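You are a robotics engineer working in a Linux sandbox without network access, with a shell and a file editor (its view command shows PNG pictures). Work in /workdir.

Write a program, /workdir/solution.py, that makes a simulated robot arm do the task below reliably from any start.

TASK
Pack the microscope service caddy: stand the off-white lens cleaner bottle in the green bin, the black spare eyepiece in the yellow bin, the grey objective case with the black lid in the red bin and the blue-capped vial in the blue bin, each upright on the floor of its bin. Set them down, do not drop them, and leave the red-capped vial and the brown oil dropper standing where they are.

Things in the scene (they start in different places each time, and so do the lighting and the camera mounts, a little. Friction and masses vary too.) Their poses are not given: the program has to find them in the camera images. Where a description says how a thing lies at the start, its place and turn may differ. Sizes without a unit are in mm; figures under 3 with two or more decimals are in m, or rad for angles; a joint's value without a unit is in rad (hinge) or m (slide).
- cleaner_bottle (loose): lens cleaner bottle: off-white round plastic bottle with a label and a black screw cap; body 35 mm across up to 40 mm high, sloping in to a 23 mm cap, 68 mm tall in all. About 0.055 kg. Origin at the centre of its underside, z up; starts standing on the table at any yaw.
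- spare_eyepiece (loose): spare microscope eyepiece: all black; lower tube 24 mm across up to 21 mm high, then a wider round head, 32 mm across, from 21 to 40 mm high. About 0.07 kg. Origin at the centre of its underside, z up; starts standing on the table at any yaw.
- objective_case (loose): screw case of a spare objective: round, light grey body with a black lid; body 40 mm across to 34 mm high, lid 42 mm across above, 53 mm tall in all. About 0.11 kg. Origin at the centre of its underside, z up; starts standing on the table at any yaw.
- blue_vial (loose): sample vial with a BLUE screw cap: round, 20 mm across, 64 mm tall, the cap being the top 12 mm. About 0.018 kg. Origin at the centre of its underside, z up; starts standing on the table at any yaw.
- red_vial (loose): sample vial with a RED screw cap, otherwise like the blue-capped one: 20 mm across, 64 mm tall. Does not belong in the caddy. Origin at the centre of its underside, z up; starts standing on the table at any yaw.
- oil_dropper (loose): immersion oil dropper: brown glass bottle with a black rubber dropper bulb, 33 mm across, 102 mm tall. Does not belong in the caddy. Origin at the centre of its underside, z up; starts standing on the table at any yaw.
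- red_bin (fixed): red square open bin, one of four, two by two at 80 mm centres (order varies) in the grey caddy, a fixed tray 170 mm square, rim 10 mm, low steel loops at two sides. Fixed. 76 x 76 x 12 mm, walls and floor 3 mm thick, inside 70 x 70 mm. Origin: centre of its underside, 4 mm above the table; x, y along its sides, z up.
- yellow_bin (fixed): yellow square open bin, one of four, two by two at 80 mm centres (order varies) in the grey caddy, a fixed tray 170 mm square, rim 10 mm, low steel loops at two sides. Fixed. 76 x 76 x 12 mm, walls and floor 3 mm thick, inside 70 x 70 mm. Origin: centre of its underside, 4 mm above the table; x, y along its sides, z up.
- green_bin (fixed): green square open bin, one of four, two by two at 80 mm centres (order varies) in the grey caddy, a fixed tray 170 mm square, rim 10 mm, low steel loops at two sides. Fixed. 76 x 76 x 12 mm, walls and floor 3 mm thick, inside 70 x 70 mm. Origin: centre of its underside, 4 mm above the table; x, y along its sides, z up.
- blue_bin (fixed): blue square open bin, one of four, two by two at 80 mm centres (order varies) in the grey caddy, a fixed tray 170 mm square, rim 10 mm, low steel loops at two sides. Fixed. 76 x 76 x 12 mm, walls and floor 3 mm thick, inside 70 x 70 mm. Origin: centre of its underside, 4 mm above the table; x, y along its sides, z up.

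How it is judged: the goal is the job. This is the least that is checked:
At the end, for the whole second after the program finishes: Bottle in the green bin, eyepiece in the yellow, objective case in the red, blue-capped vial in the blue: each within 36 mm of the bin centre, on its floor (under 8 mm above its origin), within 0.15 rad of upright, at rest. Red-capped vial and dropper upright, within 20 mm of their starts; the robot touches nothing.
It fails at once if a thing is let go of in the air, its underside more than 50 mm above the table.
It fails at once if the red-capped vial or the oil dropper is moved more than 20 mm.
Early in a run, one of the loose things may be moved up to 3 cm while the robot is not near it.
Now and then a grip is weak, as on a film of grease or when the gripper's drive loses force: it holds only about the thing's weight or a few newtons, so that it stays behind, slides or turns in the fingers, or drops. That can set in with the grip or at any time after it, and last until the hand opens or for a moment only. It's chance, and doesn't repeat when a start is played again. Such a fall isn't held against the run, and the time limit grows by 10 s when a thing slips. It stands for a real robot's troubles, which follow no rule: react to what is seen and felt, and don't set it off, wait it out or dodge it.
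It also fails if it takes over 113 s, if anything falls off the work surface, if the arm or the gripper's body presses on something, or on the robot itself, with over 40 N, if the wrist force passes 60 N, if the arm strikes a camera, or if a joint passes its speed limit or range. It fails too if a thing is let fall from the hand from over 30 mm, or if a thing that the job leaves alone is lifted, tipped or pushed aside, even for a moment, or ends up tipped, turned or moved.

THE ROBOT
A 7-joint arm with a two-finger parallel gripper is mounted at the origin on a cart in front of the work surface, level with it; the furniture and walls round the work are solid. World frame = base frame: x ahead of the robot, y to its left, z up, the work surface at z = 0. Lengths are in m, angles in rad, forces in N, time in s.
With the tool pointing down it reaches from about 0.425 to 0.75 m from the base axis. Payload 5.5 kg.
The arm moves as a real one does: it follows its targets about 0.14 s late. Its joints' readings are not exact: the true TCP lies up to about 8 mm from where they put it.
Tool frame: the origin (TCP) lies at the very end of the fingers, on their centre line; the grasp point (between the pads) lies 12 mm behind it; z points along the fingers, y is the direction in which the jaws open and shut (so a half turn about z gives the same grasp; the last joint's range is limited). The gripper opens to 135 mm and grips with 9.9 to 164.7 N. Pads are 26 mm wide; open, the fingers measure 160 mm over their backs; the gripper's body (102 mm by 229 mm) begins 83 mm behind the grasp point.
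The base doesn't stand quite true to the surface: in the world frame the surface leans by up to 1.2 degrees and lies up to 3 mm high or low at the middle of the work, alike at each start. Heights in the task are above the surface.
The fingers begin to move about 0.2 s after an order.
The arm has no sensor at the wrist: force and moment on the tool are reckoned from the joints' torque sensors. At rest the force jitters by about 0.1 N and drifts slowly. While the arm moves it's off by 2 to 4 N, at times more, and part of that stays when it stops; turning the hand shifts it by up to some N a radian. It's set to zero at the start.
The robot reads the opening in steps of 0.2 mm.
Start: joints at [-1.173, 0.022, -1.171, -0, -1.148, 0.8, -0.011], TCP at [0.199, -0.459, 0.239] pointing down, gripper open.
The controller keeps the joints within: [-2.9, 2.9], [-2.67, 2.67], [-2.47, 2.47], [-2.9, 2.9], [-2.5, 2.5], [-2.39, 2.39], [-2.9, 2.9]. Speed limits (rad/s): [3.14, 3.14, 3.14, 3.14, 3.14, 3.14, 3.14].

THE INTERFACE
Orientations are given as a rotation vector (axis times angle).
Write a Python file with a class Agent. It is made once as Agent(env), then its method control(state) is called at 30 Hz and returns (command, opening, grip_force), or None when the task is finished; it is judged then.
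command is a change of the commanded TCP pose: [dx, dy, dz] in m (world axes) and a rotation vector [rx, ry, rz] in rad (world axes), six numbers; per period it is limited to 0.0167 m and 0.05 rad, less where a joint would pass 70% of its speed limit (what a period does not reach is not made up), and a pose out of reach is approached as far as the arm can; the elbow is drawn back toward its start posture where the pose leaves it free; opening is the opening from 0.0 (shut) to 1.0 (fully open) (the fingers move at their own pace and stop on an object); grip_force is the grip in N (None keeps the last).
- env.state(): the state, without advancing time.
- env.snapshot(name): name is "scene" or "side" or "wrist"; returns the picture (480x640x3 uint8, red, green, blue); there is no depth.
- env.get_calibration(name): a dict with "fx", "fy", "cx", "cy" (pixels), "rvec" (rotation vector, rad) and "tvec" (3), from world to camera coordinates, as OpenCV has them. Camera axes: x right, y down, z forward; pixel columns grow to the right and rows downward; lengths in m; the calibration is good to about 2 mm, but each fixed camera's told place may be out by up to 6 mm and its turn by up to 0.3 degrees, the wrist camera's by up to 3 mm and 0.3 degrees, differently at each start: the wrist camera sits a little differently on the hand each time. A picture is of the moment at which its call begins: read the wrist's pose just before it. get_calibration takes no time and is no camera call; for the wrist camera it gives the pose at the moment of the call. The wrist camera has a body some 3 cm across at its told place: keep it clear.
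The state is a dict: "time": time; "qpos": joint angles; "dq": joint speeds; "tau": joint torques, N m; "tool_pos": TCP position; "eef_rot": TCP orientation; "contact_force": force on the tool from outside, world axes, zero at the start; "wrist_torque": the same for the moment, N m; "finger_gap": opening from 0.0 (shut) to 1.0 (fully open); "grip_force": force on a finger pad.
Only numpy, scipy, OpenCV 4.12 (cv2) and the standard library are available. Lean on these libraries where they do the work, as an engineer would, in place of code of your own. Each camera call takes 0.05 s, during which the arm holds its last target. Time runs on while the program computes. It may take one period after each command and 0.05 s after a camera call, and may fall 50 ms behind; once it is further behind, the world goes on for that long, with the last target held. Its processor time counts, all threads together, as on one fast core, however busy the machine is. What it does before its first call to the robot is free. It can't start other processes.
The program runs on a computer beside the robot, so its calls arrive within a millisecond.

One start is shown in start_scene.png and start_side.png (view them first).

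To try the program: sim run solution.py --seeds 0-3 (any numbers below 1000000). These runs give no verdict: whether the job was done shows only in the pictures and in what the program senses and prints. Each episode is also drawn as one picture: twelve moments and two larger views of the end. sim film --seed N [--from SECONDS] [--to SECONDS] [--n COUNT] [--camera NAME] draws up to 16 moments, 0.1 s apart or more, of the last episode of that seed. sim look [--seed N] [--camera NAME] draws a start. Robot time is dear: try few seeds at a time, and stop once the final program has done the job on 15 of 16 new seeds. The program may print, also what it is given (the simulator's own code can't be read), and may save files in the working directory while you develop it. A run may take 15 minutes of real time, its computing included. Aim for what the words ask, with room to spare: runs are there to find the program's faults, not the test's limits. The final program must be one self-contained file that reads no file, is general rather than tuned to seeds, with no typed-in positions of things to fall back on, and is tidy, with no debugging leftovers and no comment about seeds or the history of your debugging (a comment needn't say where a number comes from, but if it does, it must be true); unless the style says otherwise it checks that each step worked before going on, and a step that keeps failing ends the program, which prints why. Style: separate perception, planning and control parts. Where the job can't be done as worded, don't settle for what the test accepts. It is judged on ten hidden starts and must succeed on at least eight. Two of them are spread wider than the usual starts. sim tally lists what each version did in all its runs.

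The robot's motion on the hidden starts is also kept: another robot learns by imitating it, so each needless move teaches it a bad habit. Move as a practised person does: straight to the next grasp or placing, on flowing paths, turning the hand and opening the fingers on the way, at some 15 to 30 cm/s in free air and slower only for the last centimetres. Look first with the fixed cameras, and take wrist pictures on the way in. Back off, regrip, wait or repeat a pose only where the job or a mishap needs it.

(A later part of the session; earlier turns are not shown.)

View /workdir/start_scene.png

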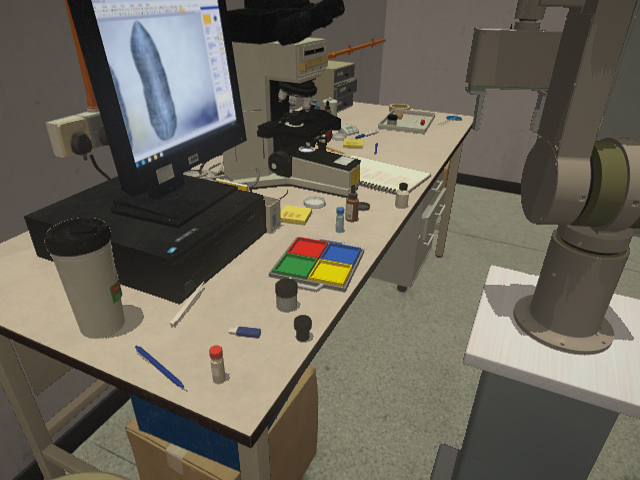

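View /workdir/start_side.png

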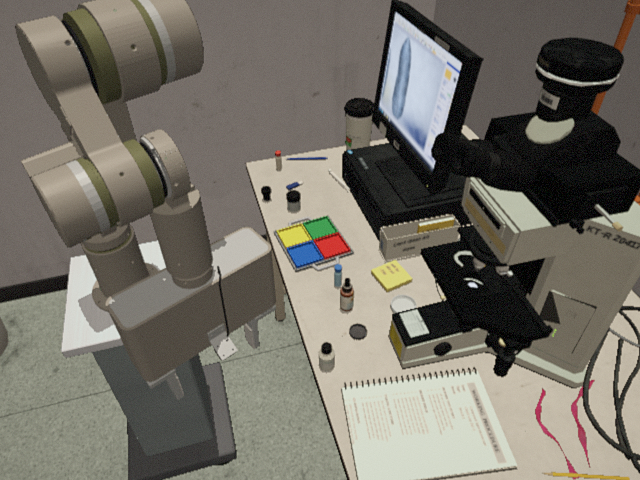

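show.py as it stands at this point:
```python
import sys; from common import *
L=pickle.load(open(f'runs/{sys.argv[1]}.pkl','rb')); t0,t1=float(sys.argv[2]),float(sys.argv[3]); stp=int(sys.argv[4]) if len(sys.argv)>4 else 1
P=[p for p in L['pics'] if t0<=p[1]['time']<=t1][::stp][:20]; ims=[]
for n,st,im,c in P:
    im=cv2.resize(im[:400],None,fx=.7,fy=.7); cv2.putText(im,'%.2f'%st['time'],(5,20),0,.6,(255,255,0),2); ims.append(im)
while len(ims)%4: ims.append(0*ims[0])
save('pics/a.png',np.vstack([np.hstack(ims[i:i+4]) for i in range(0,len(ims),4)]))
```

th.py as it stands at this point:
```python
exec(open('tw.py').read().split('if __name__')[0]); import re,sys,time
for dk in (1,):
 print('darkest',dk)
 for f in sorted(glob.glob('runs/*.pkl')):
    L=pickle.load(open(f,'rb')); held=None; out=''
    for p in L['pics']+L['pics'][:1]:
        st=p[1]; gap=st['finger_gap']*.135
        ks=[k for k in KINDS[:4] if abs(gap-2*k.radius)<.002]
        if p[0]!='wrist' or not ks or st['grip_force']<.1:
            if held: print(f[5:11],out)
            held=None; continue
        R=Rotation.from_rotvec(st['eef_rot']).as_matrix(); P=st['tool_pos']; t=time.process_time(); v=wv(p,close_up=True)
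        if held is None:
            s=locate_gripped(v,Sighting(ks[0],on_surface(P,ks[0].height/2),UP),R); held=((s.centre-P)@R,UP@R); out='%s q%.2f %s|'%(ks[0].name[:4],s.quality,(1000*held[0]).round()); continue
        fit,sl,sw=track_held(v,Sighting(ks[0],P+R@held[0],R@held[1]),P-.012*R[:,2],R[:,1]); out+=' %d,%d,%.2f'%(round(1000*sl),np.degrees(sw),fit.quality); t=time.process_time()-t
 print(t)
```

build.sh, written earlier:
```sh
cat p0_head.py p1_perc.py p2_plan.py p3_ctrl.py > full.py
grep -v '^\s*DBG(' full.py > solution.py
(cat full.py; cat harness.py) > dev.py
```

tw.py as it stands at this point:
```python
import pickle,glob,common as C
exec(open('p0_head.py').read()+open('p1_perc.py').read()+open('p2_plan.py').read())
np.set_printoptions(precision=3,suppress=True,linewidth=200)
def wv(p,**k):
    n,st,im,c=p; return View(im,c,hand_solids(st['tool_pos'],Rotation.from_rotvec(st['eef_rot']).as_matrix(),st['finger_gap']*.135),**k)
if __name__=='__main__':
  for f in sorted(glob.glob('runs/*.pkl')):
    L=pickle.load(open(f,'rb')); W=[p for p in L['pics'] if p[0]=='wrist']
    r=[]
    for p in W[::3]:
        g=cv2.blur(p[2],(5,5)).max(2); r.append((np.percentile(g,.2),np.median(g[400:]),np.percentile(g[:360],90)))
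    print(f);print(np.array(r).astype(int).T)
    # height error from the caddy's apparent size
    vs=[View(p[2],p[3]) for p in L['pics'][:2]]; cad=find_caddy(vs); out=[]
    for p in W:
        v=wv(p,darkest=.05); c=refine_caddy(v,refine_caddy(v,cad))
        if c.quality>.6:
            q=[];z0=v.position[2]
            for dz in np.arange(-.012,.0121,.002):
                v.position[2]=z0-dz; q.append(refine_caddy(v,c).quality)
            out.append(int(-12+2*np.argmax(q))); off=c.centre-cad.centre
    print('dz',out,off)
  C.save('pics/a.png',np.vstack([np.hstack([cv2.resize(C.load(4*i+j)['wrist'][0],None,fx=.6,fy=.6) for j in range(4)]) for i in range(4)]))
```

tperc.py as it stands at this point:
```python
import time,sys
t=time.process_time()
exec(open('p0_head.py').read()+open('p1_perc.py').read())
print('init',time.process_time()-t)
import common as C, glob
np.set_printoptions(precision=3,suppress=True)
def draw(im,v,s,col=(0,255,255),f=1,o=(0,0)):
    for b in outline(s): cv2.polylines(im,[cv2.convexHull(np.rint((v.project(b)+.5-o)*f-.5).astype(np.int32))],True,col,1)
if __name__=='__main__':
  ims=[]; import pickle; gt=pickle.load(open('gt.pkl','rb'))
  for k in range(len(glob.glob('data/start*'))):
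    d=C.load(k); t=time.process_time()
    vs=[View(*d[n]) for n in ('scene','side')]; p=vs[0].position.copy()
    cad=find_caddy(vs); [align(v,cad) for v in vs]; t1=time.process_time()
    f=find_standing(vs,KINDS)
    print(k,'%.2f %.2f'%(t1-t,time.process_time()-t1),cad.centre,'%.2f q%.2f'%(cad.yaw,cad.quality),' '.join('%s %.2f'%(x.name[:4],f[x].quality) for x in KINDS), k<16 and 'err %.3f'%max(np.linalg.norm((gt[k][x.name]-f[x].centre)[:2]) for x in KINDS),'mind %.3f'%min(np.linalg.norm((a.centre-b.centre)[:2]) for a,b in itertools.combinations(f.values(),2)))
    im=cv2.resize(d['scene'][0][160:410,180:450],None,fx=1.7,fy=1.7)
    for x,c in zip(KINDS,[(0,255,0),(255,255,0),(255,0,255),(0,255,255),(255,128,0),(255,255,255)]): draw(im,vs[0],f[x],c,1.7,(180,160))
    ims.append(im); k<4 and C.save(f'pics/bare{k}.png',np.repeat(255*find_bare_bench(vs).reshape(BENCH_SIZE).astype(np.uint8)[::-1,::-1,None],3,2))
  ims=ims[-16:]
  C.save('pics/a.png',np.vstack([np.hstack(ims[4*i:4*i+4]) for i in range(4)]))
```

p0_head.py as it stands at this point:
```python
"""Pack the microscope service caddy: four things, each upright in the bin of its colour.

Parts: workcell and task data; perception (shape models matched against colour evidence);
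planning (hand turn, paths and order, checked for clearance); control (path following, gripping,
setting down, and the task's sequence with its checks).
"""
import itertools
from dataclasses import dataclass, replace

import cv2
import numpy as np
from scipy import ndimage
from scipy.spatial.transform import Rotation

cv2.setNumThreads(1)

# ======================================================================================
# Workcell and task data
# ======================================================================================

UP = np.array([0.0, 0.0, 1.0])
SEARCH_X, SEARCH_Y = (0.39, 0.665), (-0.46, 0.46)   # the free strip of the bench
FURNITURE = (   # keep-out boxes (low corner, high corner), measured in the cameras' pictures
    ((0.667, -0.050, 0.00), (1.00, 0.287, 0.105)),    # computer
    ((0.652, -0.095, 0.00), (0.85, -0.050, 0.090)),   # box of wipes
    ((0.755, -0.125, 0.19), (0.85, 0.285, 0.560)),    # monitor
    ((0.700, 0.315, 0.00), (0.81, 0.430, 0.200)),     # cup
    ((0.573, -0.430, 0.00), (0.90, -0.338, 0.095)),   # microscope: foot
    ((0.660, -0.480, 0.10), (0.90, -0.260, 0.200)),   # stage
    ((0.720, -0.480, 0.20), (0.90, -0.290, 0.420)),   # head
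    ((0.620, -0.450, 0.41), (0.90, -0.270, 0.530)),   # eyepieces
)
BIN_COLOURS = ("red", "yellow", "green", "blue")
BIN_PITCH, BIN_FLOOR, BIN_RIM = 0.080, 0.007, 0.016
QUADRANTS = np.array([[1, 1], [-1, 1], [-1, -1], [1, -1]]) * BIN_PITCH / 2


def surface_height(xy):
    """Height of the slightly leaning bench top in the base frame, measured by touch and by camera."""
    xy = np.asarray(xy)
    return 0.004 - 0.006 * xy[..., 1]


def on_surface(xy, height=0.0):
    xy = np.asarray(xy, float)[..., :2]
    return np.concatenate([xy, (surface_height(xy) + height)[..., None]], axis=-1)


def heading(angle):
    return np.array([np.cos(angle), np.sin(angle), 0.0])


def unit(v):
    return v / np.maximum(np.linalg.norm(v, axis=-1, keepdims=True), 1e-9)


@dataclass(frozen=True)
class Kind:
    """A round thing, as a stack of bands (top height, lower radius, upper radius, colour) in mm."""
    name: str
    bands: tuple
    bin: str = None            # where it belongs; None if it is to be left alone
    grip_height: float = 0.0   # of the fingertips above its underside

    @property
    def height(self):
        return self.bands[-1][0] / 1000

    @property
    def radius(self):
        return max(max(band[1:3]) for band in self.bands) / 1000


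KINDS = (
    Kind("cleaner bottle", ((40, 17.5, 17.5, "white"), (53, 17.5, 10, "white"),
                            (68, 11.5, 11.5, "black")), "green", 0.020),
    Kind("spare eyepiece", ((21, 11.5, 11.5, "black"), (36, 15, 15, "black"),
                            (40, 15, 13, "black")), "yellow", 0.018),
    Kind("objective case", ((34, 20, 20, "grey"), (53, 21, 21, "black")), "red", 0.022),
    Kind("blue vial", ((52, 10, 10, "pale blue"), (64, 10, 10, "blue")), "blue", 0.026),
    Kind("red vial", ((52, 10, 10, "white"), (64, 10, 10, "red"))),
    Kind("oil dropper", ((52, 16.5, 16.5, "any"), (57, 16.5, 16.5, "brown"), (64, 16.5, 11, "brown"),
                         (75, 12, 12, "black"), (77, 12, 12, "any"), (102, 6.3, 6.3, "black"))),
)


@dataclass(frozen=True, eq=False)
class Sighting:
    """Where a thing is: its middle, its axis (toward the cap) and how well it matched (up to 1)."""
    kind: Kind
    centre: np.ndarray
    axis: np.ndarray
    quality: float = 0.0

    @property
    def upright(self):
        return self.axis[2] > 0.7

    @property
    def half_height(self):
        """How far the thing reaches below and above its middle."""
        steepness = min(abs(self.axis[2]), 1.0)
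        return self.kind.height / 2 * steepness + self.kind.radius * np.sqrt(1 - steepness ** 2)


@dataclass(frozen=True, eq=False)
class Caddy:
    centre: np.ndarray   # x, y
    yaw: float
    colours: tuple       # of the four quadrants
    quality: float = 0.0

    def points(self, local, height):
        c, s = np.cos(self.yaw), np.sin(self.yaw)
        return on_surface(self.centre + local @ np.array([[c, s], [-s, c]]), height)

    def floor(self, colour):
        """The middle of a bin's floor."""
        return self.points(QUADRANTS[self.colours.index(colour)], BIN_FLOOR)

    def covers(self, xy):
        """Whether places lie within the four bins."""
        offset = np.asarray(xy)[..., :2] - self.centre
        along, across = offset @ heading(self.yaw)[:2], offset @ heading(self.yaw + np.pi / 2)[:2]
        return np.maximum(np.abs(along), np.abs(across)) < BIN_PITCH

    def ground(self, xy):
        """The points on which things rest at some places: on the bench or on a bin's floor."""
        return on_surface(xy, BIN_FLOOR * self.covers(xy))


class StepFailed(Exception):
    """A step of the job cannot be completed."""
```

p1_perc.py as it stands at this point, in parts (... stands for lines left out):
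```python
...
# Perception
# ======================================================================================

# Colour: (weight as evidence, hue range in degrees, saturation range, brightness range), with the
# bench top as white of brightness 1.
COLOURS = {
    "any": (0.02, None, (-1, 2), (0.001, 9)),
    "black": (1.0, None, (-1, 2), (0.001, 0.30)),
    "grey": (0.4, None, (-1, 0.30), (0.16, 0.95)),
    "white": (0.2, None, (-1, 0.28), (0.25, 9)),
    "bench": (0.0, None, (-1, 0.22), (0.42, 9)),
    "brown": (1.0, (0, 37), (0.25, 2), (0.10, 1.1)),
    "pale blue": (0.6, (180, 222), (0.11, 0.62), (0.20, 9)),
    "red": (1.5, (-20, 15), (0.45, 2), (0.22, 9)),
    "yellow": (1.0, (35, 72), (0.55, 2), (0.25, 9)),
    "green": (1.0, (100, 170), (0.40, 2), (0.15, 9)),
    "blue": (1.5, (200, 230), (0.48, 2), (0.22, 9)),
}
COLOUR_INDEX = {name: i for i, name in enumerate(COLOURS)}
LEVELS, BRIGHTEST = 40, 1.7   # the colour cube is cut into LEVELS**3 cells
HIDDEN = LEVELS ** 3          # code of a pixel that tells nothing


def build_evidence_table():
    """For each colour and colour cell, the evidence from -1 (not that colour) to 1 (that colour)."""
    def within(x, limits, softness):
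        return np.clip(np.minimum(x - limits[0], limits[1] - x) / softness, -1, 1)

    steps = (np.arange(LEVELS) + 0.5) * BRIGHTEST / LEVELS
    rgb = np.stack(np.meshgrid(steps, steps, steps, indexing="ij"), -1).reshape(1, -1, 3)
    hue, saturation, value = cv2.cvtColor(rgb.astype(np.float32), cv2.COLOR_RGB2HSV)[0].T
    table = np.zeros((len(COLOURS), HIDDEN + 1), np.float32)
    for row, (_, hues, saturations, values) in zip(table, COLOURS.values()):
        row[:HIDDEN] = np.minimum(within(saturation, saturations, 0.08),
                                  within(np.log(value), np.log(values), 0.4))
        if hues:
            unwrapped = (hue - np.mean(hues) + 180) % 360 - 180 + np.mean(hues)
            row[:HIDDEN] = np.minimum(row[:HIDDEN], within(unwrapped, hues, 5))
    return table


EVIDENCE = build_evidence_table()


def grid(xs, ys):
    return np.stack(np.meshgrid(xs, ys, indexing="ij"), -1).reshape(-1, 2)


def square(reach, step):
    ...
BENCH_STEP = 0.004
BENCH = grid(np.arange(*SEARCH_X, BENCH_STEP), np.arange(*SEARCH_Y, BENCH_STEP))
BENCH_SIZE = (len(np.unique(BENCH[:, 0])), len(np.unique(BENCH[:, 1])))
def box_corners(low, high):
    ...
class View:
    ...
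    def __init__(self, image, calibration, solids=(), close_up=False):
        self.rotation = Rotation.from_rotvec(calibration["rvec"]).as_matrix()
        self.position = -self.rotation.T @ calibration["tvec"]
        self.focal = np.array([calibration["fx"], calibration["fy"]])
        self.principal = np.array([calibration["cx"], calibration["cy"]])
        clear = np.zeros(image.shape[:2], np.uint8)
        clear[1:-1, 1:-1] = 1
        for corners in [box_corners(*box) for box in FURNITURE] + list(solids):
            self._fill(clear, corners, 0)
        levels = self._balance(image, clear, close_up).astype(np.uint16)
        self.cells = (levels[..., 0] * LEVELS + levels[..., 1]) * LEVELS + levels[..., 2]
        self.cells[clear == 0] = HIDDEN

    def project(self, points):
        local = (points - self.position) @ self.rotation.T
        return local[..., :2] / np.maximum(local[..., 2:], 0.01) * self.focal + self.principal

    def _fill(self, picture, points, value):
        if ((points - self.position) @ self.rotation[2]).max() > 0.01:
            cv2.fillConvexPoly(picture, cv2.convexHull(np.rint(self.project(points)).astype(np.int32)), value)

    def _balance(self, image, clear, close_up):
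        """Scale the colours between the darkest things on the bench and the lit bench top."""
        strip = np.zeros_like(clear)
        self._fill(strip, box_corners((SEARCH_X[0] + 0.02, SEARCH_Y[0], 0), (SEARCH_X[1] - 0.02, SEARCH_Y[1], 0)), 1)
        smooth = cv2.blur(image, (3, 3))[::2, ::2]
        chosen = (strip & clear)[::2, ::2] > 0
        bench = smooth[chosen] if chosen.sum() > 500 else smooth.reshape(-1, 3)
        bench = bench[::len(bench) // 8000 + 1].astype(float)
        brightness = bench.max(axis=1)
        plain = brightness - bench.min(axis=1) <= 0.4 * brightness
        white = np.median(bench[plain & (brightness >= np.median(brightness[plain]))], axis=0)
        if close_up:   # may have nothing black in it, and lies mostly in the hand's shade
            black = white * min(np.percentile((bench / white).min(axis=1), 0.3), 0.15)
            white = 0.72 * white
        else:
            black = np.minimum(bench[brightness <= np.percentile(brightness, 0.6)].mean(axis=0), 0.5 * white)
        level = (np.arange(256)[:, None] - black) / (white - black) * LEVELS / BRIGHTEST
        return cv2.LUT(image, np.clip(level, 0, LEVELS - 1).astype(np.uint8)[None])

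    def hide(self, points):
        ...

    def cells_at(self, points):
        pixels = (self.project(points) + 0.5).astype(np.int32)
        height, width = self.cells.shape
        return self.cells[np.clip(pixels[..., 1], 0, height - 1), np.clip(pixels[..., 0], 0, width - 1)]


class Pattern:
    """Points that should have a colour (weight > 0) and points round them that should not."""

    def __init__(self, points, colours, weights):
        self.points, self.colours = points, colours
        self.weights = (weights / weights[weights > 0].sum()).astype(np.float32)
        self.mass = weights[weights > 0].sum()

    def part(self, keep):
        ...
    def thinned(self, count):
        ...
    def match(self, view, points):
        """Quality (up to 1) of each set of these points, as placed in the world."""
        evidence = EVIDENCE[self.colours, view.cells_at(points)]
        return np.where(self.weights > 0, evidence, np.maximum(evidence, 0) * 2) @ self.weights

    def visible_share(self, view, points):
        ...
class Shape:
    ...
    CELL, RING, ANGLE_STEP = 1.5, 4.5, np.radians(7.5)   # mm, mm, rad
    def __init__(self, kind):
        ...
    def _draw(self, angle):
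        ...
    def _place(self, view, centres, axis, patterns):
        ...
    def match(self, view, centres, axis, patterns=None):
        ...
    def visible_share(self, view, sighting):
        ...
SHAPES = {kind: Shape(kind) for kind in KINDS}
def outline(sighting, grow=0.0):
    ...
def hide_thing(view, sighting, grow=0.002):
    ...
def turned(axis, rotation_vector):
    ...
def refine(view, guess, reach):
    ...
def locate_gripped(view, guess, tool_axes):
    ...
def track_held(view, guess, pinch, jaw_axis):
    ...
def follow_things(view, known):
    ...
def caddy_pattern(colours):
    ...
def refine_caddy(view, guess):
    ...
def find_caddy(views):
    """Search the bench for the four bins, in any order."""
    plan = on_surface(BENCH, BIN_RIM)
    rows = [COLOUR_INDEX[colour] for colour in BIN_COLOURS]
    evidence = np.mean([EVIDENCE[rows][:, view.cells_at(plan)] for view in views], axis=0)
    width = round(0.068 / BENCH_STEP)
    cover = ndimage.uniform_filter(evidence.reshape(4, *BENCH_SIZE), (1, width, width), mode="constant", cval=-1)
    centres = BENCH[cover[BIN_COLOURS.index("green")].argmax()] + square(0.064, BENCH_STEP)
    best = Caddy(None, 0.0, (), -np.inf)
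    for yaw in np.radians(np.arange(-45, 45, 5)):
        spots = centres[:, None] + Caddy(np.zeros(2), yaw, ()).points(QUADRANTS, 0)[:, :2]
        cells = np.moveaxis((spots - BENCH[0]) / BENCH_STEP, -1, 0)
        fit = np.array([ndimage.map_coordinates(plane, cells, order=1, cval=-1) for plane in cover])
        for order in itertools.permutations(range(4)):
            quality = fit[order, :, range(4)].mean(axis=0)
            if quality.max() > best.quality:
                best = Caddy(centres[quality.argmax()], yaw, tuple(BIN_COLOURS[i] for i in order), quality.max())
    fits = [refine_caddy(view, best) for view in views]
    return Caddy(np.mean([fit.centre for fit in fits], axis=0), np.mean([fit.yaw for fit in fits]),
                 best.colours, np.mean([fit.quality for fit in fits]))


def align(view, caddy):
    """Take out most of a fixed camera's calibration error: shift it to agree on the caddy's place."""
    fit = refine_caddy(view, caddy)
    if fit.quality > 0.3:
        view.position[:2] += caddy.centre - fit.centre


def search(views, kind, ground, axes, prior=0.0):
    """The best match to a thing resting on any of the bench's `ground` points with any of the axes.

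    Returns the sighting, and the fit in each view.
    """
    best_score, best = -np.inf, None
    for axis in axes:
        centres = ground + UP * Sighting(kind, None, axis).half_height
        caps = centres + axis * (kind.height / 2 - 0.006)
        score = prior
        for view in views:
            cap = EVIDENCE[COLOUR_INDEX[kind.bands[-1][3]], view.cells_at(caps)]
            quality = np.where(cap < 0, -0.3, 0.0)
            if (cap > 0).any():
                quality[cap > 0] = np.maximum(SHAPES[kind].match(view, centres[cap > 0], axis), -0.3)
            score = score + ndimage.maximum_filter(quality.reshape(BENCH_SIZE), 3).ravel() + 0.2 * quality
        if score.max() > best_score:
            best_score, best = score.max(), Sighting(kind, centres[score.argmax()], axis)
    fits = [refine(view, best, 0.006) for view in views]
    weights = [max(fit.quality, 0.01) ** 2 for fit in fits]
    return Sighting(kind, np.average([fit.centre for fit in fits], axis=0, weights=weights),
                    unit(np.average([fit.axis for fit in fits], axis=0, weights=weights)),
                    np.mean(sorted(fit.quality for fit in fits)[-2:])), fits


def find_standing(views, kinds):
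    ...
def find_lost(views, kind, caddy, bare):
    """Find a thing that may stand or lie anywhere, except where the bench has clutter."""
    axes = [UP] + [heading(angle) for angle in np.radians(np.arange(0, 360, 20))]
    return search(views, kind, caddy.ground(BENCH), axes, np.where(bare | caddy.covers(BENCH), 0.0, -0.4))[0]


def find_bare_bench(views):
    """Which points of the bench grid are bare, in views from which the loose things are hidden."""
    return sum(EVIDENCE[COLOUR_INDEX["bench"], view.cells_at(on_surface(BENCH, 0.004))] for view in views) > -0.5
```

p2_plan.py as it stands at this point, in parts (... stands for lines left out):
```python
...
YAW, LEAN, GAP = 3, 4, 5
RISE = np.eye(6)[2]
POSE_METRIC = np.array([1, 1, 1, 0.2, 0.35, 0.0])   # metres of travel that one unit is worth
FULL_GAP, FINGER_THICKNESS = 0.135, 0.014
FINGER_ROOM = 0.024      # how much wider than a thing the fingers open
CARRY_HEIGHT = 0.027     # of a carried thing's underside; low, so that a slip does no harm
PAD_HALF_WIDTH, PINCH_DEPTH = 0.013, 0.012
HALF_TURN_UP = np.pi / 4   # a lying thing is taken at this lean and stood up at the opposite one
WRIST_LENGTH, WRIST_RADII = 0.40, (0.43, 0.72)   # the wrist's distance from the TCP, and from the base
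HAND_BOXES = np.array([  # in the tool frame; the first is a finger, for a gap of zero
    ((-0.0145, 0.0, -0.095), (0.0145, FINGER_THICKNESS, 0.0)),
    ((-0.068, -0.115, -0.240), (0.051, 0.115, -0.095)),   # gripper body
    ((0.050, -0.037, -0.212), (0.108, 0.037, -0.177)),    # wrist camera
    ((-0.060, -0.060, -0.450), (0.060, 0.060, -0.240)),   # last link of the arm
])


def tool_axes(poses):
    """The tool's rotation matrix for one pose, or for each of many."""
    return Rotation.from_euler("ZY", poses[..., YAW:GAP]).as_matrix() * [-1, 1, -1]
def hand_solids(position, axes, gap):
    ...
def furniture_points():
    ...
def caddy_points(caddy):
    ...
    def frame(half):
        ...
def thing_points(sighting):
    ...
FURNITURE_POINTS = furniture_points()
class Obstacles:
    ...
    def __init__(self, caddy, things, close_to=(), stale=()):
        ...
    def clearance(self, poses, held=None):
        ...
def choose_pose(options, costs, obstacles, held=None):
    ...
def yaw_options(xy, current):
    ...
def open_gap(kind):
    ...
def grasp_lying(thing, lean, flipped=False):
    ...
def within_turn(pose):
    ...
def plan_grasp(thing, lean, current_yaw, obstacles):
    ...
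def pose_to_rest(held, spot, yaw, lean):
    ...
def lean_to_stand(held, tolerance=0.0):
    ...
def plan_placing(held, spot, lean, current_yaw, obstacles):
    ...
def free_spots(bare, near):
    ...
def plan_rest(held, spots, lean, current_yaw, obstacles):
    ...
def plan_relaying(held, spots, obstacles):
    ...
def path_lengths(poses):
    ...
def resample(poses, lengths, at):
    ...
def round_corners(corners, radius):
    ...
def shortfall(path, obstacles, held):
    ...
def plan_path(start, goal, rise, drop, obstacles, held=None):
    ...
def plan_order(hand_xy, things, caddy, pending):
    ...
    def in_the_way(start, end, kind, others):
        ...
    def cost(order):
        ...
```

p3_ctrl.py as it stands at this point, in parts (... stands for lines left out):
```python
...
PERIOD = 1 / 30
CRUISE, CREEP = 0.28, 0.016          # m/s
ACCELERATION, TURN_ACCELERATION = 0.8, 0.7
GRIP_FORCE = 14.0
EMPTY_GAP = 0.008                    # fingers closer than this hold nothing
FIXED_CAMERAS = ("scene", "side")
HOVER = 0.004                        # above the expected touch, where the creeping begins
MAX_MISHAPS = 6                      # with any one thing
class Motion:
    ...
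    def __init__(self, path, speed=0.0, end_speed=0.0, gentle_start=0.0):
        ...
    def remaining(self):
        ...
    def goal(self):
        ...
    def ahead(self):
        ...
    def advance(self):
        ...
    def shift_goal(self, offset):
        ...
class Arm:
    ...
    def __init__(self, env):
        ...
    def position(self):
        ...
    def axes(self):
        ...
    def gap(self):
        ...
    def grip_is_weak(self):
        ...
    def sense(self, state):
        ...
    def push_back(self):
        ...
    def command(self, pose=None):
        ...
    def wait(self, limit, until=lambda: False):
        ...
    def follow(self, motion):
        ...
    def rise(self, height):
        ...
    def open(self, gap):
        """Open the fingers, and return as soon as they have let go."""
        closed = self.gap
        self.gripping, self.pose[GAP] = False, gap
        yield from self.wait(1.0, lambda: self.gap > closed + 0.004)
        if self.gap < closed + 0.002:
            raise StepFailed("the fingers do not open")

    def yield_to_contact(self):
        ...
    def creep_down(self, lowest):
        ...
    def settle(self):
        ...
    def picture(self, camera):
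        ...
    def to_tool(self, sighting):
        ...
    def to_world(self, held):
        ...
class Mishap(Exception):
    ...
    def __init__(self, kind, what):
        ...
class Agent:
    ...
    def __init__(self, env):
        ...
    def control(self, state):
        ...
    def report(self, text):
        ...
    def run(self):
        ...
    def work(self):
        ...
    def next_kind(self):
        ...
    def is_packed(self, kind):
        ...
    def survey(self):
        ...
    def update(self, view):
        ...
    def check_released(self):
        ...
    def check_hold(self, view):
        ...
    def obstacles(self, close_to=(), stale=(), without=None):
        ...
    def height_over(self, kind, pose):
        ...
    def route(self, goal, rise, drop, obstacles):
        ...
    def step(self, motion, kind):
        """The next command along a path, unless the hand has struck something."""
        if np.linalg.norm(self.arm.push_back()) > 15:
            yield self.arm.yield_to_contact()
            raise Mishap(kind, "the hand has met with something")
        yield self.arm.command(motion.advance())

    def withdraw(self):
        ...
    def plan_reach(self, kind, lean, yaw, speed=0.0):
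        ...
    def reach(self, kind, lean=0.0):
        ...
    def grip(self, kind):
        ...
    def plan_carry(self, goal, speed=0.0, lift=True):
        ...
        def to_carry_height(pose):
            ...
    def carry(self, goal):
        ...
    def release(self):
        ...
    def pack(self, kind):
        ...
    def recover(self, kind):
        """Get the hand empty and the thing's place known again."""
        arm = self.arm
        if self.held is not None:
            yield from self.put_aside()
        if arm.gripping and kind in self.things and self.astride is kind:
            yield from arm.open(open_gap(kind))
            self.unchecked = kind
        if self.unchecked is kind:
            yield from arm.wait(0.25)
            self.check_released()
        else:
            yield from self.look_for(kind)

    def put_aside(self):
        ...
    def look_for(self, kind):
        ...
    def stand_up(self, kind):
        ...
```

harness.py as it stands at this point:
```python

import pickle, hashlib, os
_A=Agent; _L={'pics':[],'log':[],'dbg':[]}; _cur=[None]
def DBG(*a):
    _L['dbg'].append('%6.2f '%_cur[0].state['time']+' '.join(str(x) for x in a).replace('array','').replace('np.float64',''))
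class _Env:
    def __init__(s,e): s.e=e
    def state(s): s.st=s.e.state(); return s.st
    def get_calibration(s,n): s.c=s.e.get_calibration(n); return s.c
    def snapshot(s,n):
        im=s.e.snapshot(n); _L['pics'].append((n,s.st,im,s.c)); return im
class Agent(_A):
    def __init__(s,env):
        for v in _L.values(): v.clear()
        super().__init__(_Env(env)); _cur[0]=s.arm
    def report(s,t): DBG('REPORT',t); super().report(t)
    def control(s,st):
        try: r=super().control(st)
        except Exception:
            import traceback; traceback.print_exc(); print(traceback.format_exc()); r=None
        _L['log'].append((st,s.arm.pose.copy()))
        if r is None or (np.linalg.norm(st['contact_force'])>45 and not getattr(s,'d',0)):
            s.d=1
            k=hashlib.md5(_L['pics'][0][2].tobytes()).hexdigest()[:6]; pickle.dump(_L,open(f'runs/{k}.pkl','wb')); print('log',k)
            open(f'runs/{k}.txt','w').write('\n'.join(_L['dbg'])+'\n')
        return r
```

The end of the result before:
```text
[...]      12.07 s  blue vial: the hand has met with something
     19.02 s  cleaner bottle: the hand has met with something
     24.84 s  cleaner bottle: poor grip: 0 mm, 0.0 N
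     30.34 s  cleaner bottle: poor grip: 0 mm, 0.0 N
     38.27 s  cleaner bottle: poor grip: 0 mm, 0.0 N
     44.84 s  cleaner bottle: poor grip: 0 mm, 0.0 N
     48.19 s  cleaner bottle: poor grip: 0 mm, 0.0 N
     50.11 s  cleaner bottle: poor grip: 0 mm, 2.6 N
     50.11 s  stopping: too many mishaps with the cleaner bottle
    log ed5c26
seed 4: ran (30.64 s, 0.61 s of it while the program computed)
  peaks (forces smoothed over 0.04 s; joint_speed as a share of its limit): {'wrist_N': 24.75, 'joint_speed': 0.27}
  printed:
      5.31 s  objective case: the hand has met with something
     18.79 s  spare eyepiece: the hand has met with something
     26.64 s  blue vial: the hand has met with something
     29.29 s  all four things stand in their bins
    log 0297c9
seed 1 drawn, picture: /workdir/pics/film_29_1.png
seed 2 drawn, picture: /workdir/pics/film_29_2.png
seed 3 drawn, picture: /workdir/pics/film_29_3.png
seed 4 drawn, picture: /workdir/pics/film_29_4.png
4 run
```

```bash
cd /workdir; awk '$1>18.5 && $1<31' runs/ed5c26.txt | cut -c1-230; echo; awk '$1>27' runs/272533.txt| cut -c1-250; echo; awk '$1>10.5 && $1<15.5' runs/85a556.txt| cut -c1-200; python3 show.py ed5c26 19 31
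```

View /workdir/pics/a.png

```text
 18.68 touch 0.0049 cmd 0.0015 [-2.3  0.9 14.7]
 18.98 grasp room -0.0119
 18.98 route [ 0.562 -0.246  0.025 -0.464  0.     0.059] top 0.094 len 0.351 lack 0.0000
 19.02 REPORT cleaner bottle: the hand has met with something
 19.02 route [ 0.562 -0.246  0.14  -0.464  0.     0.059] top 0.140 len 0.300 lack 0.0000
 21.28 found [ 0.4846 -0.3061  0.0233] [0.92 0.38 0.  ] 0.75
 21.28 grasp room -0.0037
 21.28 route [ 0.483 -0.307  0.015  0.394  0.     0.059] top 0.140 len 0.254 lack 0.0000
 21.89 seen {'cleane': (([ 0.4861, -0.3076]), (0.66))} 
 22.27 seen {'cleane': (([ 0.4796, -0.3156]), (0.65))} 
 22.62 seen {'cleane': (([ 0.4741, -0.3116]), (0.67))} 
 23.98 touch -0.0002 cmd -0.0035 [-0.5  0.   0.4]
 24.84 grip gap 0.0004 f 0.0 [ 0.     -0.0006 -0.0011]
 24.84 REPORT cleaner bottle: poor grip: 0 mm, 0.0 N
 25.38 released cleaner bottle 0.49 [ 0.0095 -0.004   0.    ]
 25.38 grasp room 0.0122
 25.38 route [ 0.482 -0.316  0.015 -2.987  0.     0.059] top 0.062 len 0.681 lack 0.0000
 27.46 seen {'cleane': (([ 0.4821, -0.3111]), (0.76))} 
 27.84 seen {'cleane': (([ 0.4836, -0.3106]), (0.78))} 
 28.19 seen {'cleane': (([ 0.4851, -0.3016]), (0.75))} 
 29.48 touch -0.0002 cmd -0.0029 [ 0.3 -0.   0.3]
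 30.34 grip gap 0.0004 f 0.0 [ 0.0003  0.0001 -0.0009]
 30.34 REPORT cleaner bottle: poor grip: 0 mm, 0.0 N
 30.88 released cleaner bottle 0.65 [0.009 0.004 0.   ]
 30.88 grasp room 0.0044
 30.88 route [ 0.492 -0.297  0.015 -0.076  0.     0.059] top 0.062 len 0.681 lack 0.0000

 27.19 touch 0.0039 cmd 0.0009 [-1.3  1.1 15.3]
 28.23 released blue vial 0.54 [-0.0005  0.001   0.    ]
 28.48 seen {'blue v': (([ 0.4932, -0.032 ]), (0.54)), 'object': (([0.5616, 0.0607]), (0.45))} MISSING ['spare eyepiece']
 28.48 caddy [0.002 0.   ] 0.0 0.58
 28.48 REPORT spare eyepiece: no longer in place
 28.48 route [ 0.483  0.047  0.14  -0.289  0.     0.054] top 0.140 len 0.082 lack 0.0000
 29.89 found [0.4803 0.0491 0.0307] [0. 0. 1.] 0.69
 30.63 seen {'spare ': (([0.4828, 0.0466]), (0.52))} MISSING ['oil dropper']
 30.63 caddy [0. 0.] 0.0 0.44
 30.63 REPORT all four things stand in their bins

 10.83 grip gap 0.0193 f 14.0 [ 0.0003 -0.0007  0.0008]
 10.83 held [ 0.     -0.0009 -0.0052] [-0. -0. -1.] 0.98
 10.83 route [ 0.578  0.082  0.041 -0.289  0.     0.019] top 0.057 len 0.205 lack 0.0000
 11.28 hold -0.0000 0.00 q0.96/0.98
 11.28 seen {} 
 11.67 hold -0.0000 0.00 q0.96/0.98
 11.67 seen {'cleane': (([0.5383, 0.2227]), (0.63)), 'spare ': (([0.5004, 0.0943]), (0.91))} 
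 11.98 REPORT blue vial: the grip is failing: 19 mm, 6.7 N
 11.98 hold -0.0060 0.00 q0.89/0.98
 11.98 route [ 0.578  0.082  0.035 -0.289  0.     0.019] top 0.057 len 0.041 lack 0.0000
 13.00 touch 0.0081 cmd 0.0051 [-0.9  1.4 13.8]
 13.57 released blue vial 0.68 [-0.001  0.     0.   ]
 13.57 grasp room 0.0162
 13.57 route [ 0.538  0.223  0.023 -0.289  0.     0.059] top 0.091 len 0.251 lack 0.0000
 13.88 seen {'spare ': (([0.4989, 0.0958]), (0.99)), 'blue v': (([0.5774, 0.0815]), (0.66)), 'cleane': (([0.5373, 0.2247]), (0.83))} 
 13.88 caddy [0.0005 0.    ] 0.0 0.73
 14.43 seen {'cleane': (([0.5373, 0.2262]), (0.76)), 'spare ': (([0.4984, 0.0958]), (0.87))} 
 14.43 caddy [-0.001  0.002] 0.0 0.79
 14.78 seen {'cleane': (([0.5353, 0.2257]), (0.79)), 'red vi': (([0.4707, 0.3851]), (0.78)), 'spare ': (([0.4984, 0.0958]), (0.95))}
```

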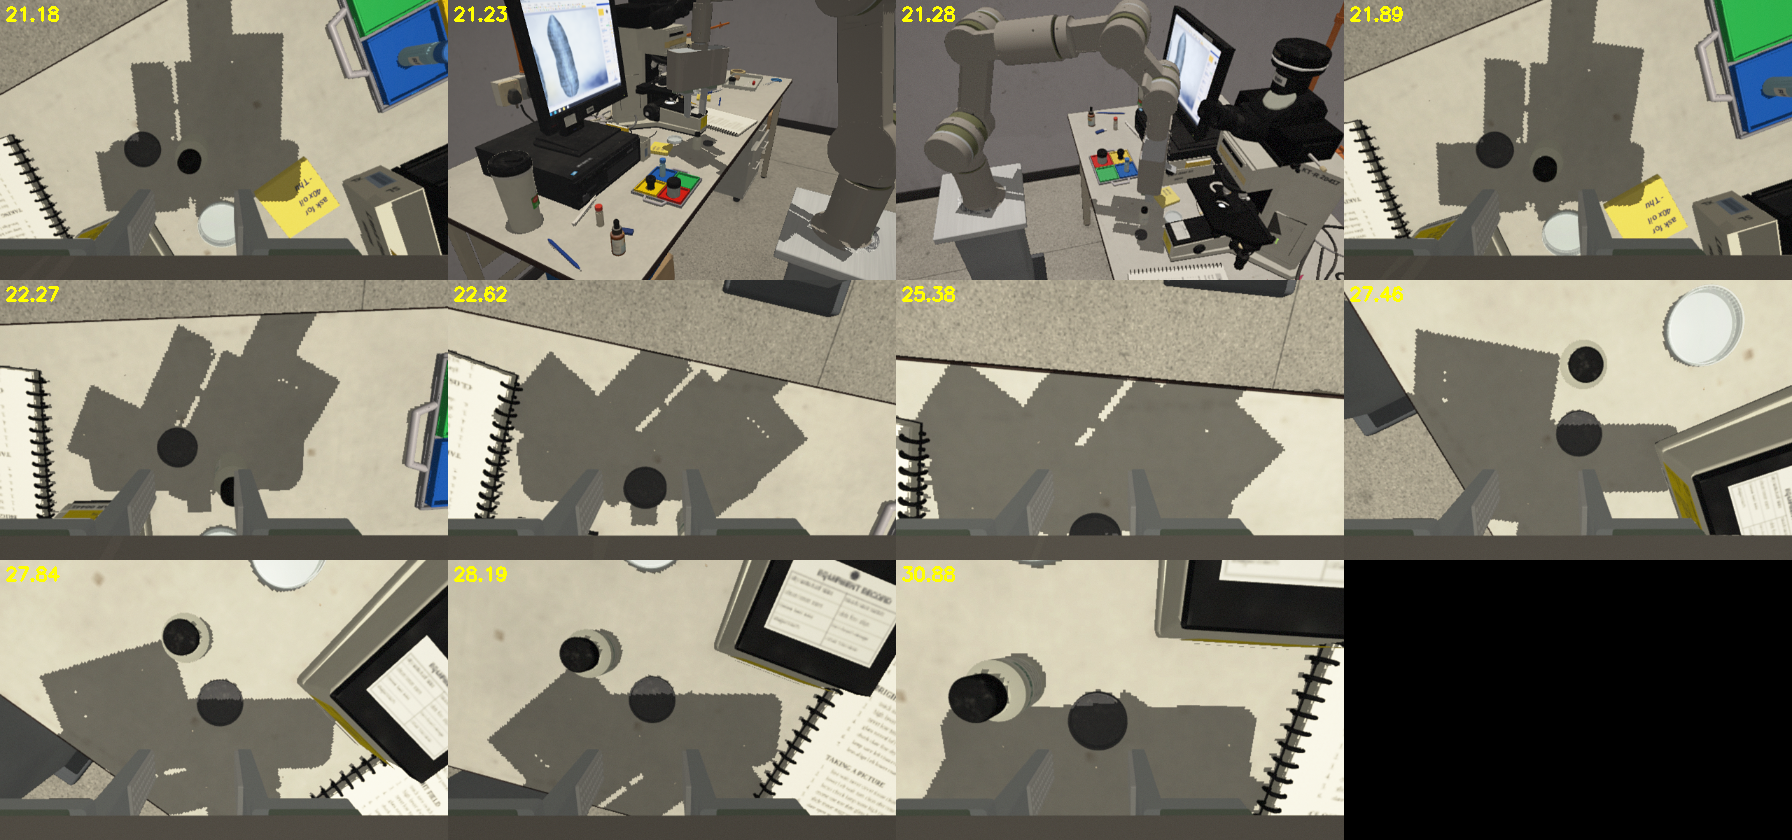

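```bash
cd /workdir; cat > tb.py <<'E'
exec(open('tw.py').read().split('if __name__')[0])
steps=(np.arange(LEVELS)+.5)*BRIGHTEST/LEVELS
H=cv2.cvtColor(np.stack(np.meshgrid(steps,steps,steps,indexing='ij'),-1).reshape(1,-1,3).astype(np.float32),cv2.COLOR_RGB2HSV)[0]
for f in sorted(glob.glob('old/*.pkl')):
    L=pickle.load(open(f,'rb')); A=[];B=[];G=[]
    for p in L['pics']:
        if p[0]!='wrist': continue
        st=p[1]; gap=st['finger_gap']*.135; v=wv(p,close_up=True)
        c=v.cells_at(np.pad(square(.008,.002),((0,0),(0,1)))+[.515,-.30,.008]); 
        if (c!=HIDDEN).all(): B.append(np.median(H[c,2]))
        if st['grip_force']>1 and gap>.025:
            h=[k for k in KINDS[:3] if abs(gap-2*k.radius)<.002]
            if not h: continue
            c=v.cells_at(np.pad(square(.005,.002),((0,0),(0,1)))+st['tool_pos']+UP*(h[0].height-h[0].grip_height)); c=c[c!=HIDDEN]; A.append(np.median(H[c,2]))
            if gap>.04:
                R=Rotation.from_rotvec(st['eef_rot']).as_matrix(); c=v.cells_at(st['tool_pos']+R[:,0]*.02+np.arange(-8,0)[:,None]*UP*.001); G.append(np.median(H[c,2]))
    print('black',np.percentile(A,[0,50,100]),'lenscap',np.percentile(B,[0,50,100]),'case',np.percentile(G,[0,50,100]))
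a=C.load(6)['scene'][1]; b=C.load(6)['side'][1]
for uv in [(1045,80),(1078,45),(1060,10),(900,160)]:
    Cc=C.centre(a); D=C.back(a,np.array(uv)/3)-Cc; print(uv,[Cc+D*(y-Cc[1])/D[1] for y in (-.34,-.42)])
for uv in [(1050,470),(1080,420)]:
    Cc=C.centre(b); D=C.back(b,np.array(uv)/3+[80,0])-Cc; print(uv,[Cc+D*(y-Cc[1])/D[1] for y in (-.34,-.42)])
E
python3 tb.py; sim film --seed 3 --from 21 --to 22 --n 2 --camera side
```

```text
black [0.021 0.064 0.149] lenscap [0.489 0.489 0.489] case [0.425 0.446 0.446]
black [0.021 0.043 0.064] lenscap [0.489 0.531 0.574] case [0.595 0.616 0.616]
black [0.021 0.064 0.149] lenscap [0.106 0.531 0.744] case [0.744 0.786 0.808]
black [0.021 0.064 0.106] lenscap [0.276 0.489 0.489] case [0.531 0.531 0.531]
black [0.021 0.064 0.106] lenscap [0.319 0.553 0.574] case [0.531 0.531 0.531]
black [0.021 0.064 0.106] lenscap [0.191 0.234 0.531] case [0.553 0.563 0.574]
black [0.021 0.064 0.106] lenscap [0.276 0.425 0.531] case [0.404 0.404 0.659]
(1045, 80) [array([ 0.654, -0.34 ,  0.472]), array([ 0.69 , -0.42 ,  0.466])]
(1078, 45) [array([ 0.626, -0.34 ,  0.499]), array([ 0.66 , -0.42 ,  0.495])]
(1060, 10) [array([ 0.643, -0.34 ,  0.524]), array([ 0.679, -0.42 ,  0.522])]
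(900, 160) [array([ 0.794, -0.34 ,  0.401]), array([ 0.84, -0.42,  0.39])]
(1050, 470) [array([ 0.62 , -0.34 ,  0.503]), array([ 0.577, -0.42 ,  0.561])]
(1080, 420) [array([ 0.633, -0.34 ,  0.531]), array([ 0.589, -0.42 ,  0.586])]
picture: /workdir/pics/part_0_3.png
```

```bash
cd /workdir; python3 - <<'E'
s=open('p0_head.py').read()
s=s.replace("((0.620, -0.450, 0.41), (0.90, -0.270, 0.530))","((0.622, -0.450, 0.45), (0.90, -0.315, 0.530))")
open('p0_head.py','w').write(s)
s=open('p1_perc.py').read()
s=s.replace('"black": (1.0, None, (-1, 2), (0.001, 0.30))','"black": (1.0, None, (-1, 0.45), (0.001, 0.30))')
s=s.replace("def build_evidence_table():","def build_evidence_table(colours):").replace("zip(table, COLOURS.values())","zip(table, colours.values())")
s=s.replace('''    table = np.zeros(''','''    saturation *= np.minimum(value / 0.3, 1)   # means little in the dark
    table = np.zeros(''')
s=s.replace('''EVIDENCE = build_evidence_table()
''','''FAR_EVIDENCE = build_evidence_table(COLOURS)
CLOSE_EVIDENCE = build_evidence_table({**COLOURS, "black": (1.0, None, (-1, 0.45), (0.001, 0.21))})
''')
s=s.replace("        clear = np.zeros(image","        self.close_up = close_up\n        clear = np.zeros(image").replace("clear, close_up)","clear)").replace("if close_up:","if self.close_up:")
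s=s.replace('''

class Pattern:''','''
    def evidence(self, colours, points):
        """The evidence that points have the given colours (by index); 0 where they are hidden."""
        return (CLOSE_EVIDENCE if self.close_up else FAR_EVIDENCE)[colours, self.cells_at(points)]


class Pattern:''',1)
s=s.replace("EVIDENCE[self.colours, view.cells_at(points)]","view.evidence(self.colours, points)")
s=s.replace("rows = [COLOUR_INDEX[colour] for colour in BIN_COLOURS]","rows = [[COLOUR_INDEX[colour]] for colour in BIN_COLOURS]").replace("EVIDENCE[rows][:, view.cells_at(plan)]","view.evidence(rows, plan)")
s=s.replace("EVIDENCE[COLOUR_INDEX[kind.bands[-1][3]], view.cells_at(caps)]","view.evidence(COLOUR_INDEX[kind.bands[-1][3]], caps)").replace('EVIDENCE[COLOUR_INDEX["bench"], view.cells_at(on_surface(BENCH, 0.004))]','view.evidence(COLOUR_INDEX["bench"], on_surface(BENCH, 0.004))')
s=s.replace("axes, prior=0.0):","axes, clutter=None):")
s=s.replace('''        score = prior
''','''        score = 0.15 * axis[2]   # standing wins a tie
        if clutter is not None:
            cap_cells = ((caps[:, :2] - BENCH[0]) / BENCH_STEP).T
            score = score - np.maximum(clutter.ravel(), ndimage.map_coordinates(clutter, cap_cells, order=0))
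''')
s=s.replace("            score = score + ndimage.maximum_filter(quality.reshape(BENCH_SIZE), 3).ravel() + 0.2 * quality","            tolerant = ndimage.maximum_filter(quality.reshape(BENCH_SIZE), 3).ravel() + 0.2 * quality\n            score = score + (2.5 if view.close_up else 1) * tolerant")
s=s.replace("    weights = [max(fit.quality, 0.01) ** 2 for fit in fits]","    weights = [max(fit.quality, 0.01) ** 2 * (5 if view.close_up else 1) for view, fit in zip(views, fits)]")
s=s.replace('''    Returns the sighting, and the fit in each view.''','''    A match on the `clutter` of the bench grid counts for less. Returns the sighting, and the fit in each view.''')
s=s.replace('''    return search(views, kind, caddy.ground(BENCH), axes, np.where(bare | caddy.covers(BENCH), 0.0, -0.4))[0]''','''    clutter = (~bare & ~caddy.covers(BENCH)).reshape(BENCH_SIZE).astype(float)
    return search(views, kind, caddy.ground(BENCH), axes, clutter)[0]''')
open('p1_perc.py','w').write(s)
s=open('p2_plan.py').read()
s=s.replace("((-0.060, -0.060, -0.450), (0.060, 0.060, -0.240))","((-0.050, -0.050, -0.420), (0.050, 0.050, -0.240))")
open('p2_plan.py','w').write(s)
s=open('p3_ctrl.py').read()
s=s.replace('''            raise StepFailed("the fingers do not open")
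''','''            raise StepFailed("the fingers do not open")
        self.forces = self.forces[-1:]   # the end of the contact is not a push
''')
s=s.replace('''        if np.linalg.norm(self.arm.push_back()) > 15:
''','''        if min(np.linalg.norm(self.arm.push_back()), np.linalg.norm(self.arm.forces[-1])) > 15:
''')
s=s.replace('''            yield from arm.open(open_gap(kind))
            self.unchecked = kind
''','''            self.unchecked = kind if arm.gap > EMPTY_GAP else None
            yield from arm.open(open_gap(kind))
''')
s=s.replace('''        if self.unchecked is kind:
            yield from arm.wait(0.25)
            self.check_released()
        else:
            yield from self.look_for(kind)
''','''        if self.unchecked is kind:
            yield from arm.wait(0.2)
            self.check_released()
        else:
            yield from self.look_for(kind)
''')
open('p3_ctrl.py','w').write(s)
s=open('harness.py').read()
s=s.replace("(n,s.st,im,s.c))","(n,s.st,im,s.c)); a=_cur[1]; _L['known'].append({k.name:(t.centre,t.axis) for k,t in a.things.items()})").replace("'dbg':[]}; _cur=[None]","'dbg':[],'known':[]}; _cur=[None,None]").replace("_cur[0]=s.arm","_cur[:]=s.arm,s")
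open('harness.py','w').write(s)
E
sh build.sh; OMP_NUM_THREADS=1 python3 tperc.py | cut -c1-150; sed -i "s#runs/#old/#; s/f\[5:11\]/f[4:10]/" th.py; python3 th.py | cut -c1-120
cat > tl.py <<'E'
exec(open('tw.py').read().split('if __name__')[0])
L=pickle.load(open('runs/ed5c26.pkl','rb')); P=L['pics']
vs=[View(p[2],p[3]) for p in P[:2]]; cad=find_caddy(vs); [align(v,cad) for v in vs]; th=find_standing(vs,KINDS); bare=find_bare_bench(vs)
C.save('pics/a.png',cv2.resize(np.repeat(255*bare.reshape(BENCH_SIZE).astype(np.uint8)[::-1,::-1,None],3,2),None,fx=4,fy=4))
i=[j for j,p in enumerate(P) if 21.1<p[1]['time']<21.3]
vs=[wv(P[j],close_up=P[j][0]=='wrist') for j in i]; [align(v,cad) for v in vs[1:]]
import time; t=time.time(); print(find_lost(vs,KINDS[0],cad,bare),time.time()-t)
E
python3 tl.py
```

View /workdir/pics/a.png

```text
init 1.638178181
0 0.05 0.10 [0.499 0.04 ] -0.19 q0.85 clea 0.78 spar 0.74 obje 0.74 blue 0.46 red  0.64 oil  0.65 err 0.005 mind 0.068
1 0.05 0.08 [0.521 0.02 ] 0.17 q0.86 clea 0.51 spar 0.76 obje 0.75 blue 0.50 red  0.68 oil  0.63 err 0.005 mind 0.082
2 0.05 0.10 [0.522 0.061] -0.14 q0.85 clea 0.66 spar 0.73 obje 0.69 blue 0.55 red  0.66 oil  0.62 err 0.004 mind 0.066
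3 0.05 0.11 [0.512 0.042] 0.04 q0.90 clea 0.53 spar 0.80 obje 0.83 blue 0.57 red  0.66 oil  0.63 err 0.004 mind 0.056
4 0.04 0.08 [ 0.51  -0.006] -0.16 q0.89 clea 0.75 spar 0.84 obje 0.82 blue 0.51 red  0.66 oil  0.64 err 0.003 mind 0.118
5 0.05 0.09 [0.515 0.107] -0.04 q0.86 clea 0.69 spar 0.75 obje 0.76 blue 0.59 red  0.61 oil  0.33 err 0.004 mind 0.085
6 0.04 0.09 [0.53  0.017] -0.08 q0.85 clea 0.61 spar 0.73 obje 0.75 blue 0.40 red  0.65 oil  0.33 err 0.005 mind 0.080
7 0.05 0.12 [ 0.489 -0.067] -0.10 q0.88 clea 0.64 spar 0.81 obje 0.86 blue 0.28 red  0.40 oil  0.41 err 0.006 mind 0.062
8 0.05 0.10 [ 0.526 -0.006] 0.12 q0.81 clea 0.80 spar 0.85 obje 0.76 blue 0.36 red  0.73 oil  0.40 err 0.004 mind 0.070
9 0.04 0.10 [0.508 0.037] -0.14 q0.89 clea 0.70 spar 0.40 obje 0.79 blue 0.67 red  0.71 oil  0.46 err 0.004 mind 0.068
10 0.05 0.11 [0.508 0.026] 0.12 q0.89 clea 0.82 spar 0.77 obje 0.79 blue 0.35 red  0.64 oil  0.57 err 0.003 mind 0.056
11 0.05 0.09 [0.531 0.012] -0.17 q0.89 clea 0.77 spar 0.78 obje 0.75 blue 0.59 red  0.79 oil  0.68 err 0.005 mind 0.120
12 0.05 0.12 [ 0.523 -0.002] -0.12 q0.83 clea 0.71 spar 0.27 obje 0.76 blue 0.40 red  0.41 oil  0.60 err 0.007 mind 0.055
13 0.05 0.11 [0.525 0.059] 0.16 q0.88 clea 0.77 spar 0.75 obje 0.77 blue 0.58 red  0.69 oil  0.45 err 0.004 mind 0.077
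14 0.05 0.12 [ 0.489 -0.005] -0.08 q0.88 clea 0.73 spar 0.73 obje 0.76 blue 0.46 red  0.63 oil  0.66 err 0.004 mind 0.065
15 0.05 0.12 [0.512 0.081] -0.19 q0.86 clea 0.69 spar 0.70 obje 0.74 blue 0.45 red  0.51 oil  0.61 err 0.004 mind 0.062
darkest 1
0297c9 blue q0.84 [ 1. -1. -8.]| 9,0,0.79 12,0,0.72 12,0,0.71 16,-17,0.69
0297c9 obje q0.92 [ 1. -2. -6.]| 1,0,0.92 1,0,0.92 4,0,0.93 4,0,0.92 0,0,0.90 0,0,0.88
0297c9 clea q0.67 [  1.  -2. -16.]| 1,0,0.71 1,0,0.86 1,0,0.86 1,0,0.87 1,0,0.86 1,0,0.86
0297c9 spar q0.98 [ 1. -2. -4.]| 0,0,0.97 0,0,0.98 0,0,0.98 0,0,0.99 0,0,0.93 0,0,0.83
272533 obje q0.93 [ 1. -5. -7.]| 10,0,0.88 12,0,0.89 12,0,0.90 10,0,0.85 10,0,0.87 10,0,0.87
272533 clea q0.89 [  2.  -4. -16.]| 1,0,0.88 1,0,0.88 0,0,0.86 0,0,0.88 0,0,0.87
272533 spar q1.00 [ 2. -4. -4.]| 0,0,0.98 0,0,0.99 0,0,0.99 0,0,0.99
272533 blue q0.64 [ 1. -6. -8.]| 1,0,0.62 1,0,0.61 1,0,0.62 1,0,0.62 0,0,0.61 1,0,0.62 1,0,0.62
7248bd obje q0.91 [ 1. -1. -7.]| 0,0,0.90 0,0,0.93 0,0,0.92 0,0,0.88 0,0,0.90 0,0,0.89 0,0,0.89 0,0,0.91
7248bd spar q0.99 [ 1. -1.  2.]| 1,0,0.99 1,0,0.91 0,0,0.99 0,0,0.99 0,0,0.94 0,0,0.75
7248bd blue q0.91 [ 1. -1. -8.]| 0,0,0.91 0,0,0.89 0,0,0.91 0,0,0.90 0,0,0.92
7248bd clea q0.83 [  0.  -1. -16.]| 1,0,0.72 1,0,0.81 1,0,0.90 1,0,0.89 1,0,0.91 1,0,0.91 1,0,0.85
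85a556 spar q0.95 [ 2. -1. -4.]| 0,0,0.95 0,0,0.95 0,0,0.90 0,0,0.93 0,0,0.94 0,0,0.96 0,0,0.89 0,0,0.94 0,0,0.93
85a556 blue q0.98 [ 0. -1. -8.]| 13,0,0.94 13,0,0.94 7,0,0.90 13,0,0.97
85a556 clea q0.86 [  1.  -1. -16.]| 1,0,0.87 1,0,0.87 1,0,0.87 1,0,0.87 0,0,0.87
85a556 obje q0.90 [-1. -1. -6.]| 0,0,0.90 0,0,0.90 0,0,0.91
a7e921 obje q0.95 [ 1. -1. -7.]| 0,0,0.95 0,0,0.93 0,0,0.94 0,0,0.94 0,0,0.94 0,0,0.95 0,0,0.94
a7e921 spar q0.96 [ 1. -1. -4.]| 0,0,0.98 0,0,0.97 0,0,0.98 0,0,0.99
a7e921 blue q0.93 [ 0. -2. -8.]| 0,0,0.90 0,0,0.88 0,0,0.89 -3,5,0.92 0,0,0.93
a7e921 clea q0.90 [  1.  -1. -16.]| 0,0,0.91 0,0,0.90 0,0,0.89 0,0,0.90
ed5c26 spar q0.99 [ 1. -2. -4.]| 0,0,0.99 1,0,0.97 3,0,0.97 3,0,0.98 3,0,0.98
ed5c26 obje q0.96 [ 2. -2. -7.]| 0,0,0.96 0,0,0.95 0,0,0.94
ed5c26 blue q0.99 [ 1. -1. -8.]| 0,0,0.96 0,0,0.97 0,0,0.95 0,0,0.96
ed5c26 clea q0.89 [  0.  -1. -16.]| 1,0,0.88 0,0,0.89 1,0,0.87 0,0,0.89 0,0,0.89
f17719 obje q0.87 [ 1. -1. -7.]| 0,0,0.87 0,0,0.87 0,0,0.86 0,0,0.76 0,0,0.88 0,0,0.85
f17719 blue q0.87 [ 1. -1. -8.]| 1,0,0.85 0,0,0.89 0,0,0.87
f17719 spar q0.90 [ 1. -1. -4.]| 0,0,0.89 0,0,0.99 0,0,0.99 0,0,0.98 0,0,0.98
f17719 clea q0.90 [  2.  -1. -10.]| 1,0,0.92 1,0,0.91 1,0,0.88
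0.0063043540000000675
Sighting(kind=Kind(name='cleaner bottle', bands=((40, 17.5, 17.5, 'white'), (53, 17.5, 10, 'white'), (68, 11.5, 11.5, 'black')), bin='green', grip_height=0.02), centre=array([ 0.544, -0.251,  0.039]), axis=array([0., 0., 1.]), quality=np.float64(0.8522854745388031)) 0.23623180389404297
```

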